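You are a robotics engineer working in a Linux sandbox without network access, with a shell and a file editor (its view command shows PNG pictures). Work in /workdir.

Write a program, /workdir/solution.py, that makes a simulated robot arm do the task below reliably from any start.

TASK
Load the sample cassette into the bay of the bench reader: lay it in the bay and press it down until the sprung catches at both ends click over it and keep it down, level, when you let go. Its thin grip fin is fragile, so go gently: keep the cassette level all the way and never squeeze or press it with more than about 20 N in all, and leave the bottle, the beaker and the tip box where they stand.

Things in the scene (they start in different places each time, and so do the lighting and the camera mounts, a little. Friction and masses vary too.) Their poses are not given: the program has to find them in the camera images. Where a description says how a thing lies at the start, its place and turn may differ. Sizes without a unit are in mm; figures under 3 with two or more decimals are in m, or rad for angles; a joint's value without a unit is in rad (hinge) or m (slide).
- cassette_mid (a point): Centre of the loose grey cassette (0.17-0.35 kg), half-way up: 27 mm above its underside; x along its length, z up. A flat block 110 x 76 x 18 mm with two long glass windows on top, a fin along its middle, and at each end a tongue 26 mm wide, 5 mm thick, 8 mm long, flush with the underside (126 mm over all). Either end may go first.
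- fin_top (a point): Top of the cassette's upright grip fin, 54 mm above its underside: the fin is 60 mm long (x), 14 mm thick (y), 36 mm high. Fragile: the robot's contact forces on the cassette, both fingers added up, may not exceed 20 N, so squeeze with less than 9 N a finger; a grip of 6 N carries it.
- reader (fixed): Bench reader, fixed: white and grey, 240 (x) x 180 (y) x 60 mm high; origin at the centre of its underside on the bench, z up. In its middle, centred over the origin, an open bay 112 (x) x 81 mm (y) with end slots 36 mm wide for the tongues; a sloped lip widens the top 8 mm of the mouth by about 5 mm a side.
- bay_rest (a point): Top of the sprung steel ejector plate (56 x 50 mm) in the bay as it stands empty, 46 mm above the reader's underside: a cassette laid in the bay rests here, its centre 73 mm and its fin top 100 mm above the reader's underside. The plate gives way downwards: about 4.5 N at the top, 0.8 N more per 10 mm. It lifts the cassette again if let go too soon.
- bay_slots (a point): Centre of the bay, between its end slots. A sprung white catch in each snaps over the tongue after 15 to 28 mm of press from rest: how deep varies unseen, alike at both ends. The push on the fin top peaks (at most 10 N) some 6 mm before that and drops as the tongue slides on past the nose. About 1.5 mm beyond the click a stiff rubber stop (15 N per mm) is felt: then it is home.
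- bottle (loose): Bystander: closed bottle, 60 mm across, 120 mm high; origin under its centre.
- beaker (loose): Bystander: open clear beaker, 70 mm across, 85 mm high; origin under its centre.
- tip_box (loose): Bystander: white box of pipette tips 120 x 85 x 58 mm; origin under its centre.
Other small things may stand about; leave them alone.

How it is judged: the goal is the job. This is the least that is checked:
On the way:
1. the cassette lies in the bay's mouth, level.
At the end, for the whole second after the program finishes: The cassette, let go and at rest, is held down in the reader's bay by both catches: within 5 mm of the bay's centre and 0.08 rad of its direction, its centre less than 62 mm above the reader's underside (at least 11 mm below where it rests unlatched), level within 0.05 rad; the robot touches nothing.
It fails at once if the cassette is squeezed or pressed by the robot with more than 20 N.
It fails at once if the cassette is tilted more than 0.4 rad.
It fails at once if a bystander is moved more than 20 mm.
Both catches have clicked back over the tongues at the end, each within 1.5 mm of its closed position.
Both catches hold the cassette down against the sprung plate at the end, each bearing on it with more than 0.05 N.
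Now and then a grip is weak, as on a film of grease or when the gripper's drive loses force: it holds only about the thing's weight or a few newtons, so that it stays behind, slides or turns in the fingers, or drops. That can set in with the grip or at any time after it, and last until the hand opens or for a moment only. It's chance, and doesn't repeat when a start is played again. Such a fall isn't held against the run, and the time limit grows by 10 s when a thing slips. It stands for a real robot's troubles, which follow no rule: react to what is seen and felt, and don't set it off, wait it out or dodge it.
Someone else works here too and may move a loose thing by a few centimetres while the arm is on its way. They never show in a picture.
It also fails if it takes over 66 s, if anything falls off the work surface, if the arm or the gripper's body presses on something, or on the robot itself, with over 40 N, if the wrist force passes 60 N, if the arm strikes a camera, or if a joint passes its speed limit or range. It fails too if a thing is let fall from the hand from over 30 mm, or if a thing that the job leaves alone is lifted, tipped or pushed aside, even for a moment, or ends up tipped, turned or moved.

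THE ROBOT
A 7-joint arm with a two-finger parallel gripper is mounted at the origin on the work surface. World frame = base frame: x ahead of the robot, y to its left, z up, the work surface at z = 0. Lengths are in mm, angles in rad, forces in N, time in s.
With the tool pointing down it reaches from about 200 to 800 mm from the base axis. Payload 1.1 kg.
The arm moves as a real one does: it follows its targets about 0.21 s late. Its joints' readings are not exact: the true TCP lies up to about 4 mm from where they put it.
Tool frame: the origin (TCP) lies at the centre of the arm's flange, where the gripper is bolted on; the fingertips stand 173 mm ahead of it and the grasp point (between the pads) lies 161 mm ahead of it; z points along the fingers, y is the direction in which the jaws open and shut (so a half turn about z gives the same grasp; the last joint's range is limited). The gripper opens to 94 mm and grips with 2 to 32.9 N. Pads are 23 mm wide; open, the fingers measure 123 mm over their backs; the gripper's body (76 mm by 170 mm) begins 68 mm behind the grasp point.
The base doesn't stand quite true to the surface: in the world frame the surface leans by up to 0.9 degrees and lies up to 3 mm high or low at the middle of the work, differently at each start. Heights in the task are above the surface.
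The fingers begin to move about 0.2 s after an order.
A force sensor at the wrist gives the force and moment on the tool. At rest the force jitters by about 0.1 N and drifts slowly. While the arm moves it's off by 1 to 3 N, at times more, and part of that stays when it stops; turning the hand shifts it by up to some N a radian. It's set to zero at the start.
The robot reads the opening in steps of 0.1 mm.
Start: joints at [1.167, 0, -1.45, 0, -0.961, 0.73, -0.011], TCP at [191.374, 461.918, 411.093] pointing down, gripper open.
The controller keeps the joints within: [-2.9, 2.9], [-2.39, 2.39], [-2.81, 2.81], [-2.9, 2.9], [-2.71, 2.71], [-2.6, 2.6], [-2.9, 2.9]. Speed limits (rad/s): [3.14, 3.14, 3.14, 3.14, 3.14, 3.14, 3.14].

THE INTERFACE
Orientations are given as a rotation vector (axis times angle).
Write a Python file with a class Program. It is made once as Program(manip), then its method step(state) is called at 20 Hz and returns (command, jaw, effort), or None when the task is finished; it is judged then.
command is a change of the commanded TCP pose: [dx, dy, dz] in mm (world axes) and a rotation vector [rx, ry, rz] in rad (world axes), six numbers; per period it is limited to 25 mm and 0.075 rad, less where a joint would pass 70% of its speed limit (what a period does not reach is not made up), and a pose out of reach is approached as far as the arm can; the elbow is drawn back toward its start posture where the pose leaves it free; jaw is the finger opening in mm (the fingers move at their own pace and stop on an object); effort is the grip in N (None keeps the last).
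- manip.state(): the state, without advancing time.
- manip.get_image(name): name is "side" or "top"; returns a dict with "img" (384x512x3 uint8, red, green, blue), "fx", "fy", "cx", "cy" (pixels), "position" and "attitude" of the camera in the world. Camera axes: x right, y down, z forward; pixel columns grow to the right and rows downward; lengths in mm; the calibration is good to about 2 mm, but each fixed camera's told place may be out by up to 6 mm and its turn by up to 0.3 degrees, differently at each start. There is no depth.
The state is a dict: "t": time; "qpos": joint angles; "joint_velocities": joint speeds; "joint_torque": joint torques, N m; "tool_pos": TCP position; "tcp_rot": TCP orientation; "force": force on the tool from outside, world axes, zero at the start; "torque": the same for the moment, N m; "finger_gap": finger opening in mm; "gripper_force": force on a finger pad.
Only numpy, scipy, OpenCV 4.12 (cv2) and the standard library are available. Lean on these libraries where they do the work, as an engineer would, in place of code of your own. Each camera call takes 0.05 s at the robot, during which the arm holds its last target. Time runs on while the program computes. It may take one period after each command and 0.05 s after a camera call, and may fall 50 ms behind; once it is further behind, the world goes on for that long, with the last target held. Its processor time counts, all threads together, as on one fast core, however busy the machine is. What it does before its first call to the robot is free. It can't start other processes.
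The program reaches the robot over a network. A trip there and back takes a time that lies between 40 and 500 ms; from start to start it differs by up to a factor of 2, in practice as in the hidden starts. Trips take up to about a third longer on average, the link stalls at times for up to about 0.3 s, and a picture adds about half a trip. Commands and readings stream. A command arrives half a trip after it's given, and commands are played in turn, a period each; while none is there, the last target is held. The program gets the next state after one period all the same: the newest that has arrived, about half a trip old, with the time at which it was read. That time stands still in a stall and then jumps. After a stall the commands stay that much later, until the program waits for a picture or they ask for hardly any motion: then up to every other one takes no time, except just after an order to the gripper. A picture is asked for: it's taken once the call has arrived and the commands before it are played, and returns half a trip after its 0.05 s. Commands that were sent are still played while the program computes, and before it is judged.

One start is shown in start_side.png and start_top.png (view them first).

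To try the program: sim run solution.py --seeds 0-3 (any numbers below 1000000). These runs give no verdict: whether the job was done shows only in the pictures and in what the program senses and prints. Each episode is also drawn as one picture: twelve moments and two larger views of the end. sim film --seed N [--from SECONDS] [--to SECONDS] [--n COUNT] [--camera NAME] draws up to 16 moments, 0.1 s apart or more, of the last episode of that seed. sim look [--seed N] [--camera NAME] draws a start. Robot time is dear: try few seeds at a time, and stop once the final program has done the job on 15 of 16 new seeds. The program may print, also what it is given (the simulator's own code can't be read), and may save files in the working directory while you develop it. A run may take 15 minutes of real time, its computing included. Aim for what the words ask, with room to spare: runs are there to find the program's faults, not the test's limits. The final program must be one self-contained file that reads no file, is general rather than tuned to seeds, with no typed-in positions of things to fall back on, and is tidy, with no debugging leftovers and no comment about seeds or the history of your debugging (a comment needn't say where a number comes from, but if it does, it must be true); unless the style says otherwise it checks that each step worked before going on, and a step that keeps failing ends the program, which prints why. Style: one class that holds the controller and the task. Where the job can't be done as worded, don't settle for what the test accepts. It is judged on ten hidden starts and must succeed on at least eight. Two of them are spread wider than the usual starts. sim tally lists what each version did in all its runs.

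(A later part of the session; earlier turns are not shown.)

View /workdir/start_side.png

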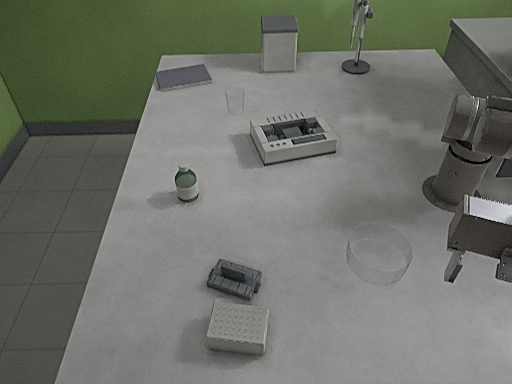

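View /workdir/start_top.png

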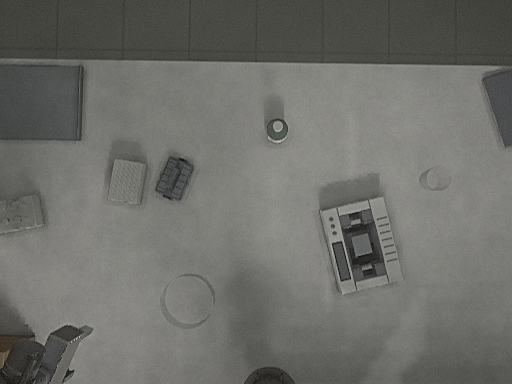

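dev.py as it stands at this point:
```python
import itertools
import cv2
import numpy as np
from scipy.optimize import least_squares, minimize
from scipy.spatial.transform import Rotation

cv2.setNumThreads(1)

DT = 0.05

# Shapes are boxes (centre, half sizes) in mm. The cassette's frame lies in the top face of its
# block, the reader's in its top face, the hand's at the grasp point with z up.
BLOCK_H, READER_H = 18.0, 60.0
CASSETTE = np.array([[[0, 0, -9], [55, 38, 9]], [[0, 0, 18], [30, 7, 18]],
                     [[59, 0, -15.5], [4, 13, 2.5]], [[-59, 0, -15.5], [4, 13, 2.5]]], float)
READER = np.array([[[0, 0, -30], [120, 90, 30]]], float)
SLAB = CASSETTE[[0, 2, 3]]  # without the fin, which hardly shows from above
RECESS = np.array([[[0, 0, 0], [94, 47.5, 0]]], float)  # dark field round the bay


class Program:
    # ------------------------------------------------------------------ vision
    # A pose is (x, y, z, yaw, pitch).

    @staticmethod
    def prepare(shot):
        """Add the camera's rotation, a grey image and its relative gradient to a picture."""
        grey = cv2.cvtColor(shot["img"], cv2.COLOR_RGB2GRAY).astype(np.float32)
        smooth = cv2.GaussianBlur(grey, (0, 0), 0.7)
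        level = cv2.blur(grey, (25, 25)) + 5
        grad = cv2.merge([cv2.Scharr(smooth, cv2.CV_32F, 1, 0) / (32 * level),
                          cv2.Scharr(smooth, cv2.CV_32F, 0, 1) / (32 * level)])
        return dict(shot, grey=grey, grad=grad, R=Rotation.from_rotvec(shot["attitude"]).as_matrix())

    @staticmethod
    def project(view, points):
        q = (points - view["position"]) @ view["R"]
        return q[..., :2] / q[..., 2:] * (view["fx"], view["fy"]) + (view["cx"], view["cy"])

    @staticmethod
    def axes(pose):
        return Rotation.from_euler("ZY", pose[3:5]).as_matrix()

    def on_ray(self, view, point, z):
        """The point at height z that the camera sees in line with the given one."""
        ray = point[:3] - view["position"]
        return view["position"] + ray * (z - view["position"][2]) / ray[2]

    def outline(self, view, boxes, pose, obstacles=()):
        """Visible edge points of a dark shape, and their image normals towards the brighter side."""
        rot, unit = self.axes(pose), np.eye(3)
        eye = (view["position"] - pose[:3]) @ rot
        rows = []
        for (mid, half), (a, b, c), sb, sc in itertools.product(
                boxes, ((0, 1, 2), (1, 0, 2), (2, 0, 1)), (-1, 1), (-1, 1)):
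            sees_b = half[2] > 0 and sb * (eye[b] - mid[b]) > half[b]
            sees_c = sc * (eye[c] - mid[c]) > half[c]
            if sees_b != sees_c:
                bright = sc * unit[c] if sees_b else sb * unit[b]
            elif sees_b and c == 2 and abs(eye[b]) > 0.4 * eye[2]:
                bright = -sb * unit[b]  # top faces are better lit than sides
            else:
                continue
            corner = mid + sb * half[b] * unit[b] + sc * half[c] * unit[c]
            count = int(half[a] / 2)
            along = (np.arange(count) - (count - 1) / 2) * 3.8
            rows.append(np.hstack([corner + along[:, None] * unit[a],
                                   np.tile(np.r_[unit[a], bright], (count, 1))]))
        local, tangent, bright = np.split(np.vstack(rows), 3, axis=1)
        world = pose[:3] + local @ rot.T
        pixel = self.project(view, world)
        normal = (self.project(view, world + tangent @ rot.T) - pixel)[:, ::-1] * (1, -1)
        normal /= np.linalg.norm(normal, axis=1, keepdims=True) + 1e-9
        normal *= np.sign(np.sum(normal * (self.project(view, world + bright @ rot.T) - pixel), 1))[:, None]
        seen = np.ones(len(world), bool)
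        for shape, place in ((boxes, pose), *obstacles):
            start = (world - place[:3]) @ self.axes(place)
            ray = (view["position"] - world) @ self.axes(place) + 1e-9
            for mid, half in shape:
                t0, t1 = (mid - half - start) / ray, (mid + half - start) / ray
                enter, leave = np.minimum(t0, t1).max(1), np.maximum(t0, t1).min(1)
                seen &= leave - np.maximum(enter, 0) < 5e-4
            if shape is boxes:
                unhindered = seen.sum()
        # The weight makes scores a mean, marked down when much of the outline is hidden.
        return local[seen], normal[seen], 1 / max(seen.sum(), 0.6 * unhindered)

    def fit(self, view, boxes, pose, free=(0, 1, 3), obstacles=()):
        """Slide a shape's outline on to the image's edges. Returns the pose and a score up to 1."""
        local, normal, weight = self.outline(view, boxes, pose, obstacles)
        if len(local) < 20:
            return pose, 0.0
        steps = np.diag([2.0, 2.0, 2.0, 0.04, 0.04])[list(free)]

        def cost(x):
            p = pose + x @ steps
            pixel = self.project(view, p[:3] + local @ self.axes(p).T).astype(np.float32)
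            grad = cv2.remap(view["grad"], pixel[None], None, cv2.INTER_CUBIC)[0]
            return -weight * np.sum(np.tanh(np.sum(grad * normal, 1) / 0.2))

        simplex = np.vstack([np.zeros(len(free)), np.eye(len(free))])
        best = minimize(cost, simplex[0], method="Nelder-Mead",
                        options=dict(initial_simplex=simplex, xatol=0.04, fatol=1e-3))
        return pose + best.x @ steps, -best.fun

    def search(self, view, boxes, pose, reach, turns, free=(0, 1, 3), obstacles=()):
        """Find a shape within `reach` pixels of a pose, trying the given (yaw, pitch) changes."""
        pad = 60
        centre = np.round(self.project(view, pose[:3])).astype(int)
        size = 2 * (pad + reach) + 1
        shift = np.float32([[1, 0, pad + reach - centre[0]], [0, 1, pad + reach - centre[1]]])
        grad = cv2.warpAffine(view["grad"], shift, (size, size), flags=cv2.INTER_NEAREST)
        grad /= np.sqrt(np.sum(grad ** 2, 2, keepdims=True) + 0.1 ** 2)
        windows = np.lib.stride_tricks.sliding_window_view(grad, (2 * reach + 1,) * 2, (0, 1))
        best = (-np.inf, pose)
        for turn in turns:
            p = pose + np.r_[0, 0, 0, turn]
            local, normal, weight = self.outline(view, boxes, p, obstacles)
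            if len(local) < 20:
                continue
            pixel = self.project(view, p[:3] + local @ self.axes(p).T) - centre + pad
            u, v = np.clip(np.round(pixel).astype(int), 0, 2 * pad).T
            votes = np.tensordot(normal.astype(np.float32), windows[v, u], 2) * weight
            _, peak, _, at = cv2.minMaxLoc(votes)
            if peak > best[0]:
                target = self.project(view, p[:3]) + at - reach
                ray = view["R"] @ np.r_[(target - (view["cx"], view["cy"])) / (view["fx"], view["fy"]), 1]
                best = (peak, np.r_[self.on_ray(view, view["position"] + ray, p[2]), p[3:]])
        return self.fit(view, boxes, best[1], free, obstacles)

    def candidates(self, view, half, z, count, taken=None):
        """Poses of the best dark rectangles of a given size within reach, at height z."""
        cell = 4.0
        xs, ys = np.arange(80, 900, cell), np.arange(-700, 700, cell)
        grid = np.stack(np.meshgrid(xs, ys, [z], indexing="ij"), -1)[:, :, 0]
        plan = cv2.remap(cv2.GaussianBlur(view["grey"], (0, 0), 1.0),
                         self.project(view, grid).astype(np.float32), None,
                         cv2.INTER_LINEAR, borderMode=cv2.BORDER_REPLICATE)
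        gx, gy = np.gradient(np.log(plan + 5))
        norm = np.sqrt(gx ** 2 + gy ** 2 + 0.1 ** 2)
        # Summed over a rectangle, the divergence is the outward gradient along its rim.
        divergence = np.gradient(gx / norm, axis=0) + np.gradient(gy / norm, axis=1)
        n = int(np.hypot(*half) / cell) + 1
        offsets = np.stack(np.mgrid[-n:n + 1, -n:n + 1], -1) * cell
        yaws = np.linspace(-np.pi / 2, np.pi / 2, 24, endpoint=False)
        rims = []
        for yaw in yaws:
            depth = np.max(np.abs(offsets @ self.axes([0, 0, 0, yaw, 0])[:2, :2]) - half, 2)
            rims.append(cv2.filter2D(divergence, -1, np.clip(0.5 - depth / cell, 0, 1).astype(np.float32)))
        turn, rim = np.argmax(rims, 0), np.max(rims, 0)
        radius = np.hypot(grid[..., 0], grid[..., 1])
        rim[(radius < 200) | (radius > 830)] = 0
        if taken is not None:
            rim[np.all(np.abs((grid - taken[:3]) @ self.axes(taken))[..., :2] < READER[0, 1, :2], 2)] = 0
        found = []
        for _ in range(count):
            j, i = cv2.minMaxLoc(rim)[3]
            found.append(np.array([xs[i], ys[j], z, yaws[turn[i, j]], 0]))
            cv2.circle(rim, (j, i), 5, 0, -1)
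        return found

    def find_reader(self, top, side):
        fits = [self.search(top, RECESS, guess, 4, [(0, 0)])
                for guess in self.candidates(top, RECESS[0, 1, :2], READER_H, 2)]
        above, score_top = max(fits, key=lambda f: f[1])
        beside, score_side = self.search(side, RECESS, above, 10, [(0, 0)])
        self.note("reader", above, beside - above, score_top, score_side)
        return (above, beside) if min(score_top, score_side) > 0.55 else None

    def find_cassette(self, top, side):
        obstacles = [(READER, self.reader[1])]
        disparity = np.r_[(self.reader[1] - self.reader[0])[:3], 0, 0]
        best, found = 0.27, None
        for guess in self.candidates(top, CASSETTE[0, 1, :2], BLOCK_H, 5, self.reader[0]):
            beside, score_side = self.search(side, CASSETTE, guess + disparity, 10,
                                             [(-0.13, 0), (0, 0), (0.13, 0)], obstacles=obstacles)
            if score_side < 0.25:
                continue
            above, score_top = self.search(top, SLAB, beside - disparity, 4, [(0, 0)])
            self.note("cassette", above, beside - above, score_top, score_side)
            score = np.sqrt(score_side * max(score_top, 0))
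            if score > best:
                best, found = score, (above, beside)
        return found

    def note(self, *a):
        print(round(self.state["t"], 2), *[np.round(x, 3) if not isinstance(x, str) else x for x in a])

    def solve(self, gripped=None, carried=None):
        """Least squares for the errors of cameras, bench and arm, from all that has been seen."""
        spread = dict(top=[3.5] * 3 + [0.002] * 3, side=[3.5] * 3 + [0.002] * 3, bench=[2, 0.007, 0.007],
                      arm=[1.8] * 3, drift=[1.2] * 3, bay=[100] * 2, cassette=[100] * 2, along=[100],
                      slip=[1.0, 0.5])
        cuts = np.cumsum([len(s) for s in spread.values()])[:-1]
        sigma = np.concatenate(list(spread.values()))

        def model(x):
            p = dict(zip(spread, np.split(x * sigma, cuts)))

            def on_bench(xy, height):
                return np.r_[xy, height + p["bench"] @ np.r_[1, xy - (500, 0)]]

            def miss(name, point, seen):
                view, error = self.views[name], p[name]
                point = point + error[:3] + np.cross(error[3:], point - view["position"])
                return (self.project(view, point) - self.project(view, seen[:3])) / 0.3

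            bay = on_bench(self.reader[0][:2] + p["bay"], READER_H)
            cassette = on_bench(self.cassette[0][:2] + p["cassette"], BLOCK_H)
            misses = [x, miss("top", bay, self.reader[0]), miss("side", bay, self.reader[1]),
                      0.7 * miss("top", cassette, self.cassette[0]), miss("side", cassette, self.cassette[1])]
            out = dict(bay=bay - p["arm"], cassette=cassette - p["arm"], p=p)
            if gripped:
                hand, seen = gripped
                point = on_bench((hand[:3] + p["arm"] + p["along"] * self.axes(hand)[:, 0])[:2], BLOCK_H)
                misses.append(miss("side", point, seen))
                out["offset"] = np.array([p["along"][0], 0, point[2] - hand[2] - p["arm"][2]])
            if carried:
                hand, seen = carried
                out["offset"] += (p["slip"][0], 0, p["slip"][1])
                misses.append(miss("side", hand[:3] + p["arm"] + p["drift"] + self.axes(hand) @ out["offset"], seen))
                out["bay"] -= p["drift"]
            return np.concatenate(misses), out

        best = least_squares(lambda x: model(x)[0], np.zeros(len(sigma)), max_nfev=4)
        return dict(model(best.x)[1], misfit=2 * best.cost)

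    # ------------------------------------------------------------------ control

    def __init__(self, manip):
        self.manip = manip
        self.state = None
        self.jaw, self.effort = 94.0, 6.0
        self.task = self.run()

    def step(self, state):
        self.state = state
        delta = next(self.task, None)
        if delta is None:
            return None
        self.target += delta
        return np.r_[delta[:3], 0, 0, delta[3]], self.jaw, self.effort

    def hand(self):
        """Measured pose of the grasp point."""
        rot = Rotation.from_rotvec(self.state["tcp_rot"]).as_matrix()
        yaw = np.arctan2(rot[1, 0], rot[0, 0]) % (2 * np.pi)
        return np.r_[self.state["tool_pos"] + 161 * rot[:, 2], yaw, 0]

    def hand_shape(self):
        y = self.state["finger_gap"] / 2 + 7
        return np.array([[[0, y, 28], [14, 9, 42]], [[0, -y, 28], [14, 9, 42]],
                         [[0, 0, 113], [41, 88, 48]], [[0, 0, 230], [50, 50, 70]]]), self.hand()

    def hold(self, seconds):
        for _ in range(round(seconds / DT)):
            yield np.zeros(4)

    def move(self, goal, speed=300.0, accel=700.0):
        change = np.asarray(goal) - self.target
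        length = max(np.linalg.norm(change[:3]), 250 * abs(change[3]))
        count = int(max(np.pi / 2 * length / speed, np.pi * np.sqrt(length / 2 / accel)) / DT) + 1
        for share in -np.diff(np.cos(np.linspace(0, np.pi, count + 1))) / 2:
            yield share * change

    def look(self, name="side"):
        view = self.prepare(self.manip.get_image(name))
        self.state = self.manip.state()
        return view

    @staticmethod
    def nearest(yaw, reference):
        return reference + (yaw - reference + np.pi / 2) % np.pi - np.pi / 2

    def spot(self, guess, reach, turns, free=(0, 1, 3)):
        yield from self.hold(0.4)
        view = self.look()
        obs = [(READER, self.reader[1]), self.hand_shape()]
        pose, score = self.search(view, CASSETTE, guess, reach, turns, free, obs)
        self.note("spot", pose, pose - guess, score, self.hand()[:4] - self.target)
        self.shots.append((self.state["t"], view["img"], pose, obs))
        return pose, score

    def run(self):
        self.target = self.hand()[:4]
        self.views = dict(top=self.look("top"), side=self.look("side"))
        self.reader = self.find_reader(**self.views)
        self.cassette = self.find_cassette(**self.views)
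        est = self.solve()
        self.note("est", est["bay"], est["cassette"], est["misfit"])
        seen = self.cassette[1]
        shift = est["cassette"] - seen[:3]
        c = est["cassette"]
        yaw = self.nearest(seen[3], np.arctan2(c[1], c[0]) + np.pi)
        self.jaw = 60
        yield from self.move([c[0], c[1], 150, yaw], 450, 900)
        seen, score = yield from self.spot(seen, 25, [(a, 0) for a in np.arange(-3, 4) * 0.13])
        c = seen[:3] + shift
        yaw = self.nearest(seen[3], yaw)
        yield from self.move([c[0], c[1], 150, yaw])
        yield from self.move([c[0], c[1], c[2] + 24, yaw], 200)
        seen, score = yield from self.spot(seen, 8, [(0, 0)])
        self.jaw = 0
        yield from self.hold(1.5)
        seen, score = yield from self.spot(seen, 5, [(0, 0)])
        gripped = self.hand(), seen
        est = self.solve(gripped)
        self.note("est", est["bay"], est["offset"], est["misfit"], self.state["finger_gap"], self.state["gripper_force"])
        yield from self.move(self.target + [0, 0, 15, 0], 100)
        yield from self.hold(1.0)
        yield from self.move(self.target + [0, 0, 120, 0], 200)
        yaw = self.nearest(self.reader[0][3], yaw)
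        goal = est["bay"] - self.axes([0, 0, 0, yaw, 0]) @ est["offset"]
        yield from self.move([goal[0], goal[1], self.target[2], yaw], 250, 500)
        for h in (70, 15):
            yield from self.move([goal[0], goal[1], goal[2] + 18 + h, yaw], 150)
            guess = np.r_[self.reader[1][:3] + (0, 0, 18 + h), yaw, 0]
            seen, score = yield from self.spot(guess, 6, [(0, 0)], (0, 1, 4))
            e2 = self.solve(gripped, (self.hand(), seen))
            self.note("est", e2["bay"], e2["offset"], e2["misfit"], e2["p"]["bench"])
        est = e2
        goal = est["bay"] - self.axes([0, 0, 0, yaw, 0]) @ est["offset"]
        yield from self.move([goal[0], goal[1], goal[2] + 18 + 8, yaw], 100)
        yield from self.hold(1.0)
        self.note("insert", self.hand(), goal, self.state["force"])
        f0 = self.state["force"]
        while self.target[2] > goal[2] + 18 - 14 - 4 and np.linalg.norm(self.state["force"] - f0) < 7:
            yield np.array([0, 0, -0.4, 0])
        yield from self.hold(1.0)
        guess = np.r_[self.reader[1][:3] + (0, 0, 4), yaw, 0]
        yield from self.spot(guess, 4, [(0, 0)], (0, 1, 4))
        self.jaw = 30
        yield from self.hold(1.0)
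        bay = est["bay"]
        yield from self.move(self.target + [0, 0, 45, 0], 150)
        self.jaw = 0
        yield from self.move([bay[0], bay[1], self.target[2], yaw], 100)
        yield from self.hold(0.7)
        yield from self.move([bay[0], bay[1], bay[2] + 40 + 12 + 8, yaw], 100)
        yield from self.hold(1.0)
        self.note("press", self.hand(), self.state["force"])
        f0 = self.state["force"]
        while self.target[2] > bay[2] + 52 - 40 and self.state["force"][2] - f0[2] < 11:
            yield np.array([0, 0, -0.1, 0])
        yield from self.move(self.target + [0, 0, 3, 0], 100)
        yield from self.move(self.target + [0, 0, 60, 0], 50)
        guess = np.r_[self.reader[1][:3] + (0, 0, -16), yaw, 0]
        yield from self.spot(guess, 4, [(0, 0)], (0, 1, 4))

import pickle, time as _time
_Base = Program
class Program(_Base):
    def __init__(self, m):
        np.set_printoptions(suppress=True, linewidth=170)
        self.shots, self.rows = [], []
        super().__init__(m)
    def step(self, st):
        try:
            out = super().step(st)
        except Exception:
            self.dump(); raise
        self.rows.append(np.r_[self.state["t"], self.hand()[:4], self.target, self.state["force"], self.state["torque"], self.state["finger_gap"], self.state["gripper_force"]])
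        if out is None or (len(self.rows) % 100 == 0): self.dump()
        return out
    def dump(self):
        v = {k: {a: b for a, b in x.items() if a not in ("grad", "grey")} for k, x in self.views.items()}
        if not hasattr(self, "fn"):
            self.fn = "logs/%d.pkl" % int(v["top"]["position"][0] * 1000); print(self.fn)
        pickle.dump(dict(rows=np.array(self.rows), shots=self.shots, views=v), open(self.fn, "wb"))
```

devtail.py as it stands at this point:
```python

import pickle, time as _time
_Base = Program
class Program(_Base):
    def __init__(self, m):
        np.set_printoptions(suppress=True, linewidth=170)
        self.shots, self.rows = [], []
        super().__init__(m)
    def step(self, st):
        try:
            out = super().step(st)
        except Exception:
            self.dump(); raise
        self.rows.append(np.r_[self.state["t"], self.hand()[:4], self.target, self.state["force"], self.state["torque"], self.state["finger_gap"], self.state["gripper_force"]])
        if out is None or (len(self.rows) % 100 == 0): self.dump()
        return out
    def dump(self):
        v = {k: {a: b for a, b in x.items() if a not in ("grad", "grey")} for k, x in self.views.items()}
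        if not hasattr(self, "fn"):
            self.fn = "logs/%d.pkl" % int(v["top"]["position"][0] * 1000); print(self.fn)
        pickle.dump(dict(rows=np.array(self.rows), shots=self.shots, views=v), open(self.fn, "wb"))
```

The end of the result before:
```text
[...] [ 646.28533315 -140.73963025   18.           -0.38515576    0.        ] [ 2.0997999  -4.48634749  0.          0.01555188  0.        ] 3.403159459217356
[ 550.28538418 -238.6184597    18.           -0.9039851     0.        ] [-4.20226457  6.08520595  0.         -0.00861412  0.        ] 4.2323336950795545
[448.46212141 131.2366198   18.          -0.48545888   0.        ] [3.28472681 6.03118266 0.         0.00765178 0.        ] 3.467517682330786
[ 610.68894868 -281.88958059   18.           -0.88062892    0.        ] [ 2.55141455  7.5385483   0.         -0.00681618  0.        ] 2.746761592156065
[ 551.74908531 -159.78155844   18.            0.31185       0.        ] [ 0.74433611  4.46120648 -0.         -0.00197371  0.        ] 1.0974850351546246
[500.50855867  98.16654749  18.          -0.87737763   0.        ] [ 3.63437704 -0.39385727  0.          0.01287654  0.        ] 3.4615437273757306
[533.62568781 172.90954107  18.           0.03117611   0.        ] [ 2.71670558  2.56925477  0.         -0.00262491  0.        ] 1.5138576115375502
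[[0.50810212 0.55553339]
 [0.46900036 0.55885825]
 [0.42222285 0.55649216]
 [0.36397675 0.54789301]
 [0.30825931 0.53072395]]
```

```bash
cd /workdir; cat > solution.py <<'E'
"""Load the sample cassette into the bench reader.

Both fixed cameras find the reader and the cassette by their edges. The cassette is carried by its
fin, laid in the bay by feel, let go, and pressed home with the closed fingertips.

Lengths are in mm. A pose is (x, y, z, yaw, pitch).
"""
import itertools
from collections import deque

import cv2
import numpy as np
from scipy.optimize import least_squares, minimize
from scipy.spatial.transform import Rotation

cv2.setNumThreads(1)

DT = 0.05

# Shapes are lists of boxes (centre, half sizes). The cassette's origin lies in the top face of
# its block, the reader's in its top face, the hand's at the grasp point.
CASSETTE = np.array([[[0, 0, -9], [55, 38, 9]], [[0, 0, 18], [30, 7, 18]],
                     [[59, 0, -15.5], [4, 13, 2.5]], [[-59, 0, -15.5], [4, 13, 2.5]]], float)
SLAB = CASSETTE[[0, 2, 3]]  # without the fin, which hardly shows from above
READER = np.array([[[0, 0, -30], [120, 90, 30]]], float)
RECESS = np.array([[[0, 0, 0], [94, 47.5, 0]]], float)  # the dark field round the bay
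HAND = np.array([[[0, 0, 113], [41, 88, 48]], [[0, 0, 230], [50, 50, 70]],
                 [[-62, 0, 87], [25, 25, 22]]], float)  # body, wrist, bracket

BLOCK_H, FIN_H, FIN_T = 18.0, 36.0, 14.0
READER_H, PLATE_DEPTH = 60.0, 14.0
GRASP_AHEAD, TIP_AHEAD = 161.0, 12.0  # flange to grasp point, grasp point to fingertips
GRASP_H = 23.0     # grasp point above the block
CLEAR_H = 135.0    # what travels over the bench stays this high, above the bottle
JAW_OPEN = 60.0
GRIP = 6.0         # N a finger
HOME_PUSH = (11.5, 14.0, 14.0)  # N, for each try: over the catches' peak, under the fin's limit

# One standard deviation of each unknown in the calibration, in mm and rad.
SPREAD = dict(top=[3.5] * 3 + [0.002] * 3, side=[3.5] * 3 + [0.002] * 3,  # camera place and turn
              bench=[2.0, 0.007, 0.007],            # height and slopes
              arm=[1.8] * 3, drift=[1.2] * 3,       # error of the arm, and its change on the way
              bay=[100.0] * 2, cassette=[100.0] * 2, along=[100.0],
              slip=[1.0, 0.5])                      # along the fin and upward, in the fingers
PIXEL_SPREAD = 0.3


class Program:
    """The task is a generator of pose changes. A step that fails raises RuntimeError."""

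    def __init__(self, manip):
        self.manip = manip
        self.state = None
        self.forces = deque(maxlen=6)
        self.target = None      # commanded x, y, z, yaw of the grasp point
        self.jaw = JAW_OPEN
        self.holding = False
        self.views = None       # the first pair of pictures, with the bay empty
        self.reader = None      # poses as the top and the side camera see them
        self.cassette = None
        self.bench_spot = None  # where the hand last gripped the cassette on the bench
        self.task = self.run()

    def step(self, state):
        self.state = state
        self.forces.append(state["force"])
        change = next(self.task, None)
        if change is None:
            return None
        self.target += change
        return np.r_[change[:3], 0, 0, change[3]], self.jaw, GRIP

    def report(self, message):
        print(f"{self.state['t']:5.1f} s  {message}")

    # ---------------------------------------------------------------- the task

    def run(self):
        self.target = self.hand()[:4]
        for attempt in range(4):
            try:
                if attempt:
                    yield from self.withdraw()
                on_reader = self.survey()
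                if on_reader:
                    fin_top = yield from self.retrieve()
                else:
                    gripped = yield from self.pick()
                    bay, offset = yield from self.carry(gripped)
                    fin_top = yield from self.lay(bay, offset)
                yield from self.press(fin_top)
                self.report("done: the cassette is home and stays down")
                return
            except RuntimeError as trouble:
                self.report(f"attempt {attempt + 1} failed: {trouble}")
        yield from self.withdraw()
        self.report("giving up: every attempt failed")

    def survey(self):
        """Find the reader and the cassette. Returns whether the cassette lies on the reader."""
        views = dict(top=self.look("top"), side=self.look("side"))
        if self.reader is None:
            self.views = views
            self.reader = self.find_reader(**views)
        self.cassette = self.find_cassette(**views)
        return False

    def pick(self):
        """Grip the fin. Returns the hand's pose and the cassette's as the side camera saw it."""
        seen = self.cassette[1]
        correction = np.r_[self.calibrate()["cassette"], self.cassette[0][3], 0] - seen

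        def over(height):
            x, y, z, yaw, _ = seen + correction
            return np.array([x, y, z + height, self.hand_yaw(x, y, yaw)])

        # The cassette may be moved meanwhile, so it is looked for again at each stage.
        yield from self.move(over(CLEAR_H + TIP_AHEAD - BLOCK_H), speed=450, accel=900)
        above_fin = FIN_H + TIP_AHEAD + 14
        for _ in range(4):
            before = seen
            seen = yield from self.spot(seen, 28, [(a, 0) for a in np.arange(-4, 5) * 0.13])
            moved = np.linalg.norm(seen[:2] - before[:2]) > 6 or abs(seen[3] - before[3]) > 0.08
            if moved:
                self.report("the cassette has been moved")
                yield from self.move(np.r_[over(0)[:2], self.target[2], over(0)[3]])
            elif self.target[2] < over(above_fin + 1)[2]:
                break
            yield from self.move(over(above_fin), speed=200)
        else:
            raise RuntimeError("the cassette does not keep still")
        self.bench_spot = over(GRASP_H)
        yield from self.grip(self.bench_spot)
        seen = yield from self.spot(seen, 8, [(0, 0)])
        return self.hand(), seen

    def carry(self, gripped):
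        """Bring the cassette next to the bay and look at it in the hand.

        Returns the bay's pose in the arm's readings and the cassette's place in the hand."""
        world = self.calibrate(gripped)
        if abs(world["offset"][0]) > 7:
            raise RuntimeError("the fin is gripped off-centre")
        self.holding = True
        yield from self.move(self.target + (0, 0, CLEAR_H, 0), speed=160, accel=400)

        # Stop where the side camera sees the cassette against the bare bench, beyond the reader.
        bay = world["bay"]
        sight = bay - self.views["side"]["position"]
        run = np.linalg.norm(sight[:2])
        beyond = max(0.0, 165 - (CLEAR_H - READER_H) * run / -sight[2]) * sight[:2] / run
        yaw = self.hand_yaw(*bay[:2], self.reader[0][3])
        yield from self.move(np.r_[bay[:2] + beyond, self.target[2], yaw], speed=260, accel=500)

        hand, seen = gripped
        expected = np.r_[seen[:3] - hand[:3] + self.target[:3], yaw, 0]
        try:
            seen = yield from self.spot(expected, 7, [(0, p) for p in (-0.24, -0.12, 0, 0.12, 0.24)],
                                        free=(0, 1, 4))
            carried = self.calibrate(gripped, (self.hand(), seen))
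            if abs(seen[4]) > 0.08 or carried["misfit"] > world["misfit"] + 14:
                raise RuntimeError("the cassette has slipped in the fingers")
        except RuntimeError:
            yield from self.put_back()
            raise
        return np.r_[carried["bay"], yaw, 0], carried["offset"]

    def lay(self, bay, offset):
        """Lower the cassette on to the plate and let go. Returns the place of the fin's top."""
        rot = self.axes(bay)
        level = np.r_[bay[:3] - rot @ offset + (0, 0, BLOCK_H), bay[3]]  # underside at the rim
        yield from self.move(np.r_[level[:2], self.target[2], level[3]], speed=200, accel=500)
        for _ in range(4):
            yield from self.move(level + (0, 0, 7, 0), speed=130, accel=400)
            yield from self.settle()
            contact = yield from self.feel_into_bay(level[2])
            if contact is None:
                break
            self.report("the cassette is caught on the rim")
            contact = contact @ rot
            level[:2] = self.target[:2] - (rot @ np.r_[np.clip(contact[:2] * (0.04, 0.4), -4.5, 4.5), 0])[:2]
            yield from self.move(np.r_[self.target[:2], level[2] + 7, level[3]], speed=50)
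        else:
            yield from self.move(np.r_[self.target[:2], self.bench_spot[2] + CLEAR_H, level[3]], speed=160)
            yield from self.put_back()
            raise RuntimeError("the cassette does not go into the bay")
        hand = self.hand()
        self.report(f"laid in the bay, {level[2] - hand[2]:.1f} mm below the rim")
        yield from self.release()
        return hand[:3] + rot @ offset + (0, 0, FIN_H)

    def feel_into_bay(self, rim_z):
        """Go down, giving way to the lip, until the plate carries the cassette.

        Returns None then, or else where the cassette is caught, relative to its centre."""
        free_force, free_torque = self.force(6), self.state["torque"]
        heights = deque(maxlen=30)
        while True:
            force = self.force(3) - free_force
            heights.append(self.hand()[2])
            depth = rim_z - heights[-1]
            if depth > PLATE_DEPTH - 3 and force[2] > 3:
                return None
            if depth > PLATE_DEPTH + 9:
                raise RuntimeError("the plate was not felt")
            if len(heights) == heights.maxlen and heights[0] - heights[-1] < 0.7 and force[2] > 4.5:
                force = self.force(6) - free_force
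                torque = 1000 * (self.state["torque"] - free_torque)
                lever = GRASP_AHEAD + GRASP_H + BLOCK_H
                return np.r_[-torque[1] - lever * force[0], torque[0] - lever * force[1], 0] / force[2]
            aside = np.clip(1.5 * (force[:2] - np.clip(force[:2], -0.7, 0.7)), -3, 3)
            down = 6.0 * np.clip(1.1 - force[2] / 6, -0.5, 1)
            yield from self.creep(aside, down, lead=3.6)

    def press(self, fin_top):
        """Press the fin down to the rubber stop with the closed fingertips; check that it stays."""
        touch = np.r_[fin_top + (0, 0, TIP_AHEAD), self.target[3]]
        yield from self.move(np.r_[self.target[:2], touch[2] + 15, touch[3]], speed=120)
        yield from self.settle()
        self.jaw = 0.0
        yield from self.move(touch + (0, 0, 15, 0), speed=50)
        yield from self.wait_for(lambda: self.state["finger_gap"] < 3, "the fingers do not shut")
        yield from self.move(touch + (0, 0, 7, 0), speed=30)
        yield from self.settle()
        free = self.force(6)[2]

        def push():
            return max(self.force(2)[2] - free, 2 * self.state["gripper_force"])

        for limit in HOME_PUSH:
            peak = 0.0
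            while push() < limit:
                if self.hand()[2] < touch[2] - 40:
                    raise RuntimeError("the cassette was not felt in the bay")
                yield from self.creep((0, 0), np.interp(push(), (6.5, 9.5), (4.0, 1.2)), lead=2.8)
            home = self.hand()[2]
            for _ in itertools.chain(self.move(np.r_[self.target[:2], home + 5, touch[3]], speed=25),
                                     self.settle()):
                peak = max(peak, push())
                yield _
            self.report(f"pressed {touch[2] - home:.1f} mm with up to {peak:.1f} N")
            if touch[2] - home < 6:
                raise RuntimeError("the cassette is stuck in the mouth of the bay")
            if self.force(6)[2] - free < 1.2 and self.state["gripper_force"] < 0.15:
                yield from self.move(self.target + (0, 0, 70, 0), speed=150)
                yield from self.settle()
                return
        raise RuntimeError("the catches do not hold the cassette down")

    def grip(self, place):
        """Lower the open fingers either side of the fin and close them gently."""
        yield from self.move(place, speed=80)
        yield from self.settle()
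        for self.jaw in np.arange(JAW_OPEN - 20, 6, -2.5):
            yield from self.hold(DT)
        self.jaw = 0.0
        yield from self.wait_for(
            lambda: self.state["gripper_force"] > 0.75 * GRIP and abs(self.state["finger_gap"] - FIN_T) < 2.5,
            "no firm grip on the fin")

    def release(self):
        self.holding = False
        self.jaw = 34.0
        yield from self.wait_for(lambda: self.state["finger_gap"] > 25, "the fingers do not open")

    def put_back(self):
        """Set the cassette down by feel where it was picked up."""
        yield from self.move(np.r_[self.bench_spot[:2], self.target[2], self.bench_spot[3]], 260, 500)
        yield from self.move(self.bench_spot + (0, 0, 22, 0), speed=160, accel=400)
        yield from self.settle()
        free = self.force(6)[2]
        while self.force(2)[2] - free < 2 and self.target[2] > self.bench_spot[2] - 2:
            yield from self.creep((0, 0), 10.0, lead=5.0)
        yield from self.release()

    def withdraw(self):
        """Let go, rise, and draw back towards the base, out of both cameras' way."""
        self.holding = False
        self.jaw = JAW_OPEN
        yield from self.hold(0.4)
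        yield from self.move(np.r_[self.target[:2], max(self.target[2], 200), self.target[3]], speed=250)
        bearing = np.arctan2(self.target[1], self.target[0])
        yield from self.move(np.r_[270 * np.cos(bearing), 270 * np.sin(bearing), 250, bearing + np.pi], 450, 900)
        yield from self.hold(0.3)

    # ---------------------------------------------------------------- motion and touch

    def hand(self):
        """Measured pose of the grasp point."""
        rot = Rotation.from_rotvec(self.state["tcp_rot"]).as_matrix()
        yaw = np.arctan2(rot[1, 0], rot[0, 0]) % (2 * np.pi)
        return np.r_[self.state["tool_pos"] + GRASP_AHEAD * rot[:, 2], yaw, 0]

    @staticmethod
    def hand_yaw(x, y, yaw):
        """Of the two equal grasps half a turn apart, the one nearer the middle of the wrist's range."""
        middle = np.arctan2(y, x) + np.pi
        return middle + (yaw - middle + np.pi / 2) % np.pi - np.pi / 2

    def force(self, count):
        return np.mean(list(self.forces)[-count:], 0)

    def advance(self, change):
        if self.holding and self.state["finger_gap"] < FIN_T / 2:
            raise RuntimeError("the cassette has slipped out of the fingers")
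        yield change

    def hold(self, seconds):
        for _ in range(round(seconds / DT)):
            yield from self.advance(np.zeros(4))

    def wait_for(self, condition, complaint, seconds=2.0):
        for _ in range(round(seconds / DT)):
            if condition():
                return
            yield from self.hold(DT)
        raise RuntimeError(complaint)

    def settle(self):
        yield from self.wait_for(lambda: np.linalg.norm(self.hand()[:3] - self.target[:3]) < 2.5,
                                 "the arm does not reach its target", 3.0)
        yield from self.hold(0.3)

    def move(self, goal, speed=300.0, accel=700.0):
        """Straight move with a smooth start and stop; a radian of yaw counts as 250 mm."""
        change = goal - self.target
        length = max(np.linalg.norm(change[:3]), 250 * abs(change[3]))
        count = int(max(np.pi / 2 * length / speed, np.pi * np.sqrt(length / 2 / accel)) / DT) + 1
        for share in -np.diff(np.cos(np.linspace(0, np.pi, count + 1))) / 2:
            yield from self.advance(share * change)

    def creep(self, aside, down, lead):
        """One period of slow motion. The arm is springy, so holding the target back once it is
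        `lead` below the measured height bounds the force, however late the readings are."""
        if self.hand()[2] - self.target[2] > lead:
            down = min(down, 1.0)
        yield from self.advance(DT * np.r_[aside, -down, 0])

    # ---------------------------------------------------------------- finding things

    def look(self, name):
        view = self.prepare(self.manip.get_image(name))
        self.state = self.manip.state()
        return view

    def find_reader(self, top, side):
        fits = [self.search(top, RECESS, guess, 4) for guess in self.candidates(top, RECESS, READER_H, 2)]
        above, score_top = max(fits, key=lambda fit: fit[1])
        beside, score_side = self.search(side, RECESS, above, 10)
        if min(score_top, score_side) < 0.55:
            raise RuntimeError("the reader is not seen")
        return above, beside

    def find_cassette(self, top, side):
        disparity = np.r_[(self.reader[1] - self.reader[0])[:3], 0, 0]
        best, found = 0.3, None
        for guess in self.candidates(top, SLAB, BLOCK_H, 5, self.reader[0]):
            beside, score_side = self.search(side, CASSETTE, guess + disparity, 10, [(-0.13, 0), (0, 0), (0.13, 0)],
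                                             obstacles=[(READER, self.reader[1])])
            if score_side > 0.25:
                above, score_top = self.search(top, SLAB, beside - disparity, 4)
                score = np.sqrt(score_side * max(score_top, 0))
                if score > best:
                    best, found = score, (above, beside)
        if found is None:
            raise RuntimeError("the cassette is not seen")
        return found

    def spot(self, guess, reach, turns, free=(0, 1, 3)):
        """Let the arm stop and find the cassette near a guess with the side camera."""
        yield from self.hold(0.45)
        view = self.look("side")
        y = self.state["finger_gap"] / 2 + 7
        fingers = [[[0, side * y, 28], [14, 9, 42]] for side in (-1, 1)]
        obstacles = [(READER, self.reader[1]), (np.vstack([HAND, fingers]), self.hand())]
        pose, score = self.search(view, CASSETTE, guess, reach, turns, free, obstacles)
        if score < 0.22:
            raise RuntimeError("the cassette is not where it should be")
        return pose

    def calibrate(self, gripped=None, carried=None):
        """Least squares for the errors of cameras, bench and arm, from all that has been seen.

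        `gripped` and `carried` are (hand pose, cassette as the side camera saw it), on the bench
        and in the air. Places are returned as the arm reads them."""
        cuts = np.cumsum([len(s) for s in SPREAD.values()])[:-1]
        sigma = np.concatenate(list(SPREAD.values()))

        def model(x):
            p = dict(zip(SPREAD, np.split(x * sigma, cuts)))

            def on_bench(xy, height):
                return np.r_[xy, height + p["bench"] @ np.r_[1, xy - self.views["top"]["position"][:2]]]

            def miss(camera, point, seen):
                view, error = self.views[camera], p[camera]
                point = point + error[:3] + np.cross(error[3:], point - view["position"])
                return (self.project(view, point) - self.project(view, seen[:3])) / PIXEL_SPREAD

            misses, world = [x], {}
            for name, (above, beside) in dict(bay=self.reader, cassette=self.cassette).items():
                point = on_bench(above[:2] + p[name], above[2])
                misses += [miss("top", point, above), miss("side", point, beside)]
                world[name] = point - p["arm"]
            if gripped:
                hand, seen = gripped
                point = on_bench((hand[:3] + p["arm"] + p["along"] * self.axes(hand)[:, 0])[:2], BLOCK_H)
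                misses.append(miss("side", point, seen))
                world["offset"] = np.r_[p["along"], 0, point[2] - hand[2] - p["arm"][2]]
            if carried:
                hand, seen = carried
                world["offset"] += (p["slip"][0], 0, p["slip"][1])
                world["bay"] -= p["drift"]
                point = hand[:3] + p["arm"] + p["drift"] + self.axes(hand) @ world["offset"]
                misses.append(miss("side", point, seen))
            return np.concatenate(misses), world

        best = least_squares(lambda x: model(x)[0], np.zeros(len(sigma)), method="lm", max_nfev=4)
        return dict(model(best.x)[1], misfit=2 * best.cost)

    # ---------------------------------------------------------------- edge matching

    @staticmethod
    def prepare(shot):
        """Add the camera's rotation, a grey image and its relative gradient to a picture."""
        grey = cv2.cvtColor(shot["img"], cv2.COLOR_RGB2GRAY).astype(np.float32)
        smooth = cv2.GaussianBlur(grey, (0, 0), 0.7)
        level = cv2.blur(grey, (25, 25)) + 5
        grad = cv2.merge([cv2.Scharr(smooth, cv2.CV_32F, 1, 0) / (32 * level),
                          cv2.Scharr(smooth, cv2.CV_32F, 0, 1) / (32 * level)])
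        return dict(shot, grey=grey, grad=grad, R=Rotation.from_rotvec(shot["attitude"]).as_matrix())

    @staticmethod
    def project(view, points):
        q = (points - view["position"]) @ view["R"]
        return q[..., :2] / q[..., 2:] * (view["fx"], view["fy"]) + (view["cx"], view["cy"])

    @staticmethod
    def unproject(view, pixel, z):
        ray = view["R"] @ np.r_[(pixel - (view["cx"], view["cy"])) / (view["fx"], view["fy"]), 1]
        return view["position"] + ray * (z - view["position"][2]) / ray[2]

    @staticmethod
    def axes(pose):
        return Rotation.from_euler("ZY", pose[3:5]).as_matrix()

    def candidates(self, view, shape, z, count, reader=None):
        """Poses of the best dark rectangles of a shape's size at height z, off the reader."""
        cell, half = 4.0, shape[0, 1, :2]
        xs, ys = np.arange(80, 900, cell), np.arange(-700, 700, cell)
        grid = np.stack(np.meshgrid(xs, ys, [z], indexing="ij"), -1)[:, :, 0]
        plan = cv2.remap(cv2.GaussianBlur(view["grey"], (0, 0), 1.0), self.project(view, grid).astype(np.float32),
                         None, cv2.INTER_LINEAR, borderMode=cv2.BORDER_REPLICATE)
        gx, gy = np.gradient(np.log(plan + 5))
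        norm = np.sqrt(gx ** 2 + gy ** 2 + 0.1 ** 2)
        # Summed over a rectangle, the divergence is the outward gradient along its rim.
        divergence = np.gradient(gx / norm, axis=0) + np.gradient(gy / norm, axis=1)
        n = int(np.hypot(*half) / cell) + 1
        offsets = np.stack(np.mgrid[-n:n + 1, -n:n + 1], -1) * cell
        yaws = np.linspace(-np.pi / 2, np.pi / 2, 24, endpoint=False)
        rims = []
        for yaw in yaws:
            outside = np.max(np.abs(offsets @ self.axes([0, 0, 0, yaw, 0])[:2, :2]) - half, 2)
            rims.append(cv2.filter2D(divergence, -1, np.clip(0.5 - outside / cell, 0, 1).astype(np.float32)))
        turn, rim = np.argmax(rims, 0), np.max(rims, 0)
        radius = np.hypot(grid[..., 0], grid[..., 1])
        rim[(radius < 200) | (radius > 830)] = 0
        if reader is not None:
            rim[np.all(np.abs((grid - reader[:3]) @ self.axes(reader))[..., :2] < READER[0, 1, :2], 2)] = 0
        found = []
        for _ in range(count):
            j, i = cv2.minMaxLoc(rim)[3]
            found.append(np.array([xs[i], ys[j], z, yaws[turn[i, j]], 0]))
            cv2.circle(rim, (j, i), 5, 0, -1)
        return found

    def outline(self, view, shape, pose, obstacles):
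        """Visible edge points of a dark shape, their image normals towards the brighter side,
        and a weight that makes scores a mean, marked down if much of the outline is hidden."""
        rot, unit = self.axes(pose), np.eye(3)
        eye = (view["position"] - pose[:3]) @ rot
        rows = []
        for (mid, half), (a, b, c), sign_b, sign_c in itertools.product(
                shape, ((0, 1, 2), (1, 0, 2), (2, 0, 1)), (-1, 1), (-1, 1)):
            sees_b = half[2] > 0 and sign_b * (eye[b] - mid[b]) > half[b]
            sees_c = sign_c * (eye[c] - mid[c]) > half[c]
            if sees_b != sees_c:
                bright = sign_c * unit[c] if sees_b else sign_b * unit[b]
            elif sees_b and c == 2 and abs(eye[b]) > 0.4 * eye[2]:
                bright = -sign_b * unit[b]  # a top face is better lit than a side
            else:
                continue
            count = int(half[a] / 2)
            along = (np.arange(count)[:, None] - (count - 1) / 2) * 3.8 * unit[a]
            points = mid + sign_b * half[b] * unit[b] + sign_c * half[c] * unit[c] + along
            rows.append(np.hstack([points, np.tile(np.r_[unit[a], bright], (count, 1))]))
        local, tangent, bright = np.split(np.vstack(rows), 3, axis=1)
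        points = pose[:3] + local @ rot.T
        pixel = self.project(view, points)
        normal = (self.project(view, points + tangent @ rot.T) - pixel)[:, ::-1] * (1, -1)
        normal /= np.linalg.norm(normal, axis=1, keepdims=True) + 1e-9
        normal *= np.sign(np.sum(normal * (self.project(view, points + bright @ rot.T) - pixel), 1))[:, None]

        def clear_of(boxes, place):
            frame = self.axes(place)
            start = ((points - place[:3]) @ frame)[:, None]
            ray = ((view["position"] - points) @ frame)[:, None] + 1e-9
            t0, t1 = (boxes[:, 0] - boxes[:, 1] - start) / ray, (boxes[:, 0] + boxes[:, 1] - start) / ray
            return np.all(np.maximum(t0, t1).min(2) - np.minimum(t0, t1).max(2).clip(0) < 5e-4, 1)

        own = clear_of(shape, pose)
        seen = np.all([own, *(clear_of(*obstacle) for obstacle in obstacles)], 0)
        return local[seen], normal[seen], 1 / max(seen.sum(), 0.6 * own.sum())

    def search(self, view, shape, pose, reach, turns=((0, 0),), free=(0, 1, 3), obstacles=()):
        """Find a shape within `reach` pixels of a pose, trying the given (yaw, pitch) changes."""
        pad = 60
        corner = np.round(self.project(view, pose[:3])) - pad
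        grad = cv2.warpAffine(view["grad"], np.c_[np.eye(2), reach - corner], (2 * (pad + reach) + 1,) * 2,
                              flags=cv2.INTER_NEAREST)
        grad /= np.sqrt(np.sum(grad ** 2, 2, keepdims=True) + 0.1 ** 2)
        windows = np.lib.stride_tricks.sliding_window_view(grad, (2 * reach + 1,) * 2, (0, 1))
        best, found = -np.inf, pose
        for turn in turns:
            trial = pose + np.r_[0, 0, 0, turn]
            local, normal, weight = self.outline(view, shape, trial, obstacles)
            pixel = self.project(view, trial[:3] + local @ self.axes(trial).T) - corner
            u, v = np.clip(np.round(pixel).astype(int), 0, 2 * pad).T
            _, peak, _, at = cv2.minMaxLoc(weight * np.tensordot(normal, windows[v, u], 2))
            if peak > best:
                centre = self.unproject(view, self.project(view, trial[:3]) + at - reach, trial[2])
                best, found = peak, np.r_[centre, trial[3:]]
        return self.refine(view, shape, found, free, obstacles)

    def refine(self, view, shape, pose, free, obstacles):
        """Slide a shape's outline on to the picture's edges. Returns the pose and a score up to 1."""
        local, normal, weight = self.outline(view, shape, pose, obstacles)
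        if len(local) < 20:
            return pose, 0.0
        steps = np.diag([2.0, 2.0, 2.0, 0.04, 0.04])[list(free)]

        def cost(x):
            trial = pose + x @ steps
            pixel = self.project(view, trial[:3] + local @ self.axes(trial).T).astype(np.float32)
            grad = cv2.remap(view["grad"], pixel[None], None, cv2.INTER_CUBIC)[0]
            return -weight * np.sum(np.tanh(np.sum(grad * normal, 1) / 0.2))

        simplex = np.vstack([np.zeros(len(free)), np.eye(len(free))])
        best = minimize(cost, simplex[0], method="Nelder-Mead",
                        options=dict(initial_simplex=simplex, xatol=0.04, fatol=1e-3))
        return pose + best.x @ steps, -best.fun
E
cat > devtail.py <<'E'

import pickle
_Base = Program
class Program(_Base):
    def __init__(self, m):
        np.set_printoptions(suppress=True, linewidth=170, precision=3)
        self.shots, self.rows, self.pics = [], [], []
        self.insp = False
        super().__init__(m)
    def look(self, name):
        v = super().look(name); self.pics.append((self.state["t"], name, v["img"])); return v
    def spot(self, *a, **k):
        self.insp = True
        try:
            return (yield from super().spot(*a, **k))
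        finally:
            self.insp = False
    def search(self, view, shape, pose, reach, turns=((0, 0),), free=(0, 1, 3), obstacles=()):
        p, s = super().search(view, shape, pose, reach, turns, free, obstacles)
        if self.insp:
            self.report(f"  spot {p} d{p - pose} {s:.2f}")
            self.shots.append((self.state["t"], view["img"], p, obstacles))
        return p, s
    def calibrate(self, *a):
        w = super().calibrate(*a)
        self.report(f"  cal bay {w['bay']} {w.get('offset', w['cassette'])} {w['misfit']:.1f}")
        return w
    def lay(self, bay, offset):
        f = yield from super().lay(bay, offset)
        self.report(f"  lay shift {(f - bay[:3]) @ self.axes(bay)} F {self.state['force']}")
        return f
    def step(self, st):
        try:
            out = super().step(st)
        except Exception:
            self.dump(); raise
        self.rows.append(np.r_[self.state["t"], self.hand()[:4], self.target, self.state["force"], self.state["torque"], self.state["finger_gap"], self.state["gripper_force"]])
        if out is None or (len(self.rows) % 200 == 0): self.dump()
        return out
    def dump(self):
        v = {k: {a: b for a, b in x.items() if a not in ("grad", "grey")} for k, x in self.views.items()}
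        if not hasattr(self, "fn"):
            self.fn = "logs/%d.pkl" % int(v["top"]["position"][0] * 1000); print(self.fn)
        pickle.dump(dict(rows=np.array(self.rows), shots=self.shots, views=v, pics=self.pics), open(self.fn, "wb"))
E
cat solution.py devtail.py > dev.py; sim run dev.py --seeds 1-5
```

```text
seed 1: ran (43.85 s, 0.62 s of it while the program computed)
  peaks (forces smoothed over 0.04 s; joint_speed as a share of its limit): {'wrist_N': 16.98, 'joint_speed': 0.33}
  printed:
      0.4 s    cal bay [533.083 250.985  61.467] [ 647.666 -143.909   17.651] 3.6
      4.1 s    spot [ 648.588 -145.099   18.      -0.376    0.   ] d[ 0.271 -0.028  0.    -0.002  0.   ] 0.48
      5.5 s    spot [ 648.602 -145.105   18.      -0.376    0.   ] d[ 0.014 -0.006  0.    -0.     0.   ] 0.50
      8.5 s    spot [ 649.371 -141.285   18.      -0.364    0.   ] d[0.769 3.82  0.    0.011 0.   ] 0.35
      8.5 s    cal bay [532.186 248.491  61.131] [  0.854   0.    -23.97 ] 4.3
    logs/507204.pkl
     12.5 s    spot [524.242 148.565 152.342   3.453   0.009] d[0.373 0.806 0.    0.    0.009] 0.36
     12.5 s    cal bay [533.968 247.211  61.462] [ -1.      0.    -24.204] 5.0
     18.6 s  laid in the bay, 11.1 mm below the rim
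     19.1 s    lay shift [ 1.404 -0.162 42.901] F [-2.493 -0.788 -0.199]
     35.2 s  attempt 1 failed: the arm does not reach its target
     38.7 s  attempt 2 failed: the cassette is not seen
     40.1 s  attempt 3 failed: the cassette is not seen
     41.5 s  attempt 4 failed: the cassette is not seen
     42.4 s  giving up: every attempt failed
seed 2: ran (52.24 s, 0.65 s of it while the program computed)
  peaks (forces smoothed over 0.04 s; joint_speed as a share of its limit): {'wrist_N': 17.39, 'joint_speed': 0.34}; upsets: ['cassette was moved 19 mm at 1.8 s']
  printed:
      0.3 s    cal bay [ 563.587 -112.951   58.511] [449.878 132.053  18.157] 3.6
      2.7 s    spot [467.916 128.6    18.     -0.481   0.   ] d[16.257 -8.628  0.    -0.005  0.   ] 0.60
      2.7 s  the cassette has been moved
      4.5 s    spot [468.185 128.106  18.     -0.487   0.   ] d[ 0.269 -0.493  0.    -0.005  0.   ] 0.46
      7.3 s    spot [470.206 132.187  18.     -0.454   0.   ] d[2.021 4.081 0.    0.033 0.   ] 0.54
      7.3 s    cal bay [ 562.338 -116.16    58.451] [ -0.411   0.    -24.31 ] 4.5
    logs/498479.pkl
     11.3 s    spot [ 564.747 -176.468  152.172    2.855   -0.039] d[-0.209  3.143 -0.     0.    -0.039] 0.52
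     11.3 s    cal bay [ 562.292 -116.289   58.5  ] [ -0.648   0.    -24.338] 4.6
     18.6 s  laid in the bay, 14.6 mm below the rim
     19.2 s    lay shift [-2.277  2.69  39.395] F [-1.721 -0.444 -0.128]
     36.2 s  attempt 1 failed: the arm does not reach its target
     39.5 s    cal bay [ 563.052 -115.087   58.375] [582.072 -52.018  17.047] 55.4
     41.7 s    spot [641.942 -71.327  18.     -0.275   0.   ] d[ 61.607 -19.921  -0.      0.      0.   ] 0.00
     41.7 s  attempt 2 failed: the cassette is not where it should be
     44.8 s  attempt 3 failed: the cassette is not seen
     46.0 s    cal bay [ 563.087 -115.085   58.371] [581.907 -52.04   17.043] 54.0
     48.1 s    spot [642.02  -71.43   18.     -0.273   0.   ] d[ 61.612 -19.924   0.      0.      0.   ] 0.00
     48.1 s  attempt 4 failed: the cassette is not where it should be
     50.9 s  giving up: every attempt failed
seed 3: ran (43.93 s, 0.68 s of it while the program computed)
  peaks (forces smoothed over 0.04 s; joint_speed as a share of its limit): {'wrist_N': 12.69, 'joint_speed': 0.36}; upsets: ['cassette was moved 25 mm at 2.5 s']
  printed:
      0.3 s    cal bay [518.526 281.831  58.572] [ 548.968 -236.34    18.303] 4.6
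      3.9 s    spot [ 533.634 -211.171   18.      -0.918    0.   ] d[-12.455  21.237   0.     -0.003   0.   ] 0.55
      3.9 s  the cassette has been moved
      5.6 s    spot [ 533.853 -210.82    18.      -0.913    0.   ] d[0.22  0.352 0.    0.006 0.   ] 0.54
      8.6 s    spot [ 533.589 -210.964   18.      -0.929    0.   ] d[-0.264 -0.144  0.    -0.016  0.   ] 0.47
      8.6 s    cal bay [519.627 282.884  58.736] [  0.821   0.    -23.738] 4.8
    logs/495083.pkl
     12.9 s    spot [511.511 178.857 152.21    3.202   0.011] d[ 0.648 -1.505 -0.     0.     0.011] 0.68
     12.9 s    cal bay [519.706 282.779  58.765] [  0.76    0.    -23.755] 4.8
     19.2 s  laid in the bay, 11.1 mm below the rim
     19.6 s    lay shift [-0.818 -0.236 42.917] F [ 0.552 -1.119  0.113]
     35.8 s  attempt 1 failed: the arm does not reach its target
     39.0 s  attempt 2 failed: the cassette is not seen
     40.3 s  attempt 3 failed: the cassette is not seen
     41.6 s  attempt 4 failed: the cassette is not seen
     42.5 s  giving up: every attempt failed
seed 4: stopped at 66.00 s: out of time (66.0 s, 1.03 s of it while the program computed)
  peaks (forces smoothed over 0.04 s; joint_speed as a share of its limit): {'wrist_N': 10.65, 'joint_speed': 0.42}
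  printed:
      0.3 s    cal bay [683.36  -91.731  58.371] [502.292  97.465  18.345] 3.7
      3.1 s    spot [504.215  97.87   18.     -0.867   0.   ] d[-0.008  0.044  0.    -0.001  0.   ] 0.52
      4.5 s    spot [504.246  97.943  18.     -0.873   0.   ] d[ 0.031  0.073  0.    -0.006  0.   ] 0.47
      7.4 s    spot [501.028  95.531  18.     -0.754   0.   ] d[-3.218 -2.413  0.     0.119  0.   ] 0.42
      7.4 s    cal bay [686.076 -88.101  58.42 ] [  0.954   0.    -23.429] 5.4
     11.4 s    spot [ 696.154 -161.848  152.154    2.842   -0.086] d[ 5.094  3.333  0.     0.    -0.086] 0.50
     11.4 s    cal bay [687.535 -91.785  58.977] [ -4.546   0.    -23.662] 10.4
    logs/503477.pkl
     18.1 s  attempt 1 failed: the cassette has slipped in the fingers
     21.5 s    cal bay [683.363 -91.767  58.322] [500.004  95.99   18.37 ] 3.9
     23.4 s    spot [501.912  96.247  18.     -0.75    0.   ] d[0. 0. 0. 0. 0.] 0.54
     24.8 s    spot [501.577  96.302  18.     -0.754   0.   ] d[-0.335  0.055  0.    -0.004  0.   ] 0.48
     27.7 s    spot [499.362  93.625  18.     -0.648   0.   ] d[-2.215 -2.677  0.     0.106  0.   ] 0.44
     27.7 s    cal bay [685.512 -88.221  58.373] [  0.297   0.    -23.443] 5.3
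     31.6 s    spot [ 696.094 -161.985  152.16     2.842   -0.078] d[ 4.59   3.772  0.     0.    -0.078] 0.50
     31.6 s    cal bay [686.819 -91.349  59.026] [ -4.392   0.    -23.732] 9.8
     37.7 s  the cassette is caught on the rim
     43.1 s  the cassette is caught on the rim
     49.3 s  the cassette is caught on the rim
     54.5 s  the cassette is caught on the rim
     61.7 s  attempt 2 failed: the cassette does not go into the bay
     65.0 s    cal bay [683.384 -91.815  58.362] [498.898  94.409  18.338] 3.6
seed 5: ran (43.14 s, 0.68 s of it while the program computed)
  peaks (forces smoothed over 0.04 s; joint_speed as a share of its limit): {'wrist_N': 20.81, 'joint_speed': 0.34}
  printed:
      0.3 s    cal bay [460.266 105.597  60.837] [ 611.909 -281.85    15.486] 3.1
      4.1 s    spot [ 613.193 -273.979   18.      -0.879    0.   ] d[-0.041  0.002  0.     0.009  0.   ] 0.55
      5.4 s    spot [ 613.098 -274.136   18.      -0.877    0.   ] d[-0.095 -0.156  0.     0.003  0.   ] 0.53
      8.3 s    spot [ 611.216 -273.918   18.      -0.876    0.   ] d[-1.882  0.218  0.     0.     0.   ] 0.44
      8.3 s    cal bay [460.339 105.666  60.844] [  1.99    0.    -23.581] 3.1
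    logs/500911.pkl
     12.3 s    spot [451.925  19.46  152.394   2.987   0.002] d[ 4.455 -3.306  0.     0.     0.002] 0.59
     12.3 s    cal bay [460.67  104.91   60.157] [ -2.325   0.    -24.062] 5.7
     18.5 s  laid in the bay, 12.2 mm below the rim
     19.0 s    lay shift [-1.339 -0.391 41.842] F [ 2.386 -0.964 -0.022]
     35.2 s  attempt 1 failed: the arm does not reach its target
     38.2 s  attempt 2 failed: the cassette is not seen
     39.6 s  attempt 3 failed: the cassette is not seen
     40.8 s  attempt 4 failed: the cassette is not seen
     41.8 s  giving up: every attempt failed
seed 1 drawn, picture: /workdir/pics/film_15_1.png
seed 2 drawn, picture: /workdir/pics/film_15_2.png
seed 3 drawn, picture: /workdir/pics/film_15_3.png
seed 4 drawn, picture: /workdir/pics/film_15_4.png
seed 5 drawn, picture: /workdir/pics/film_15_5.png
5 run
```

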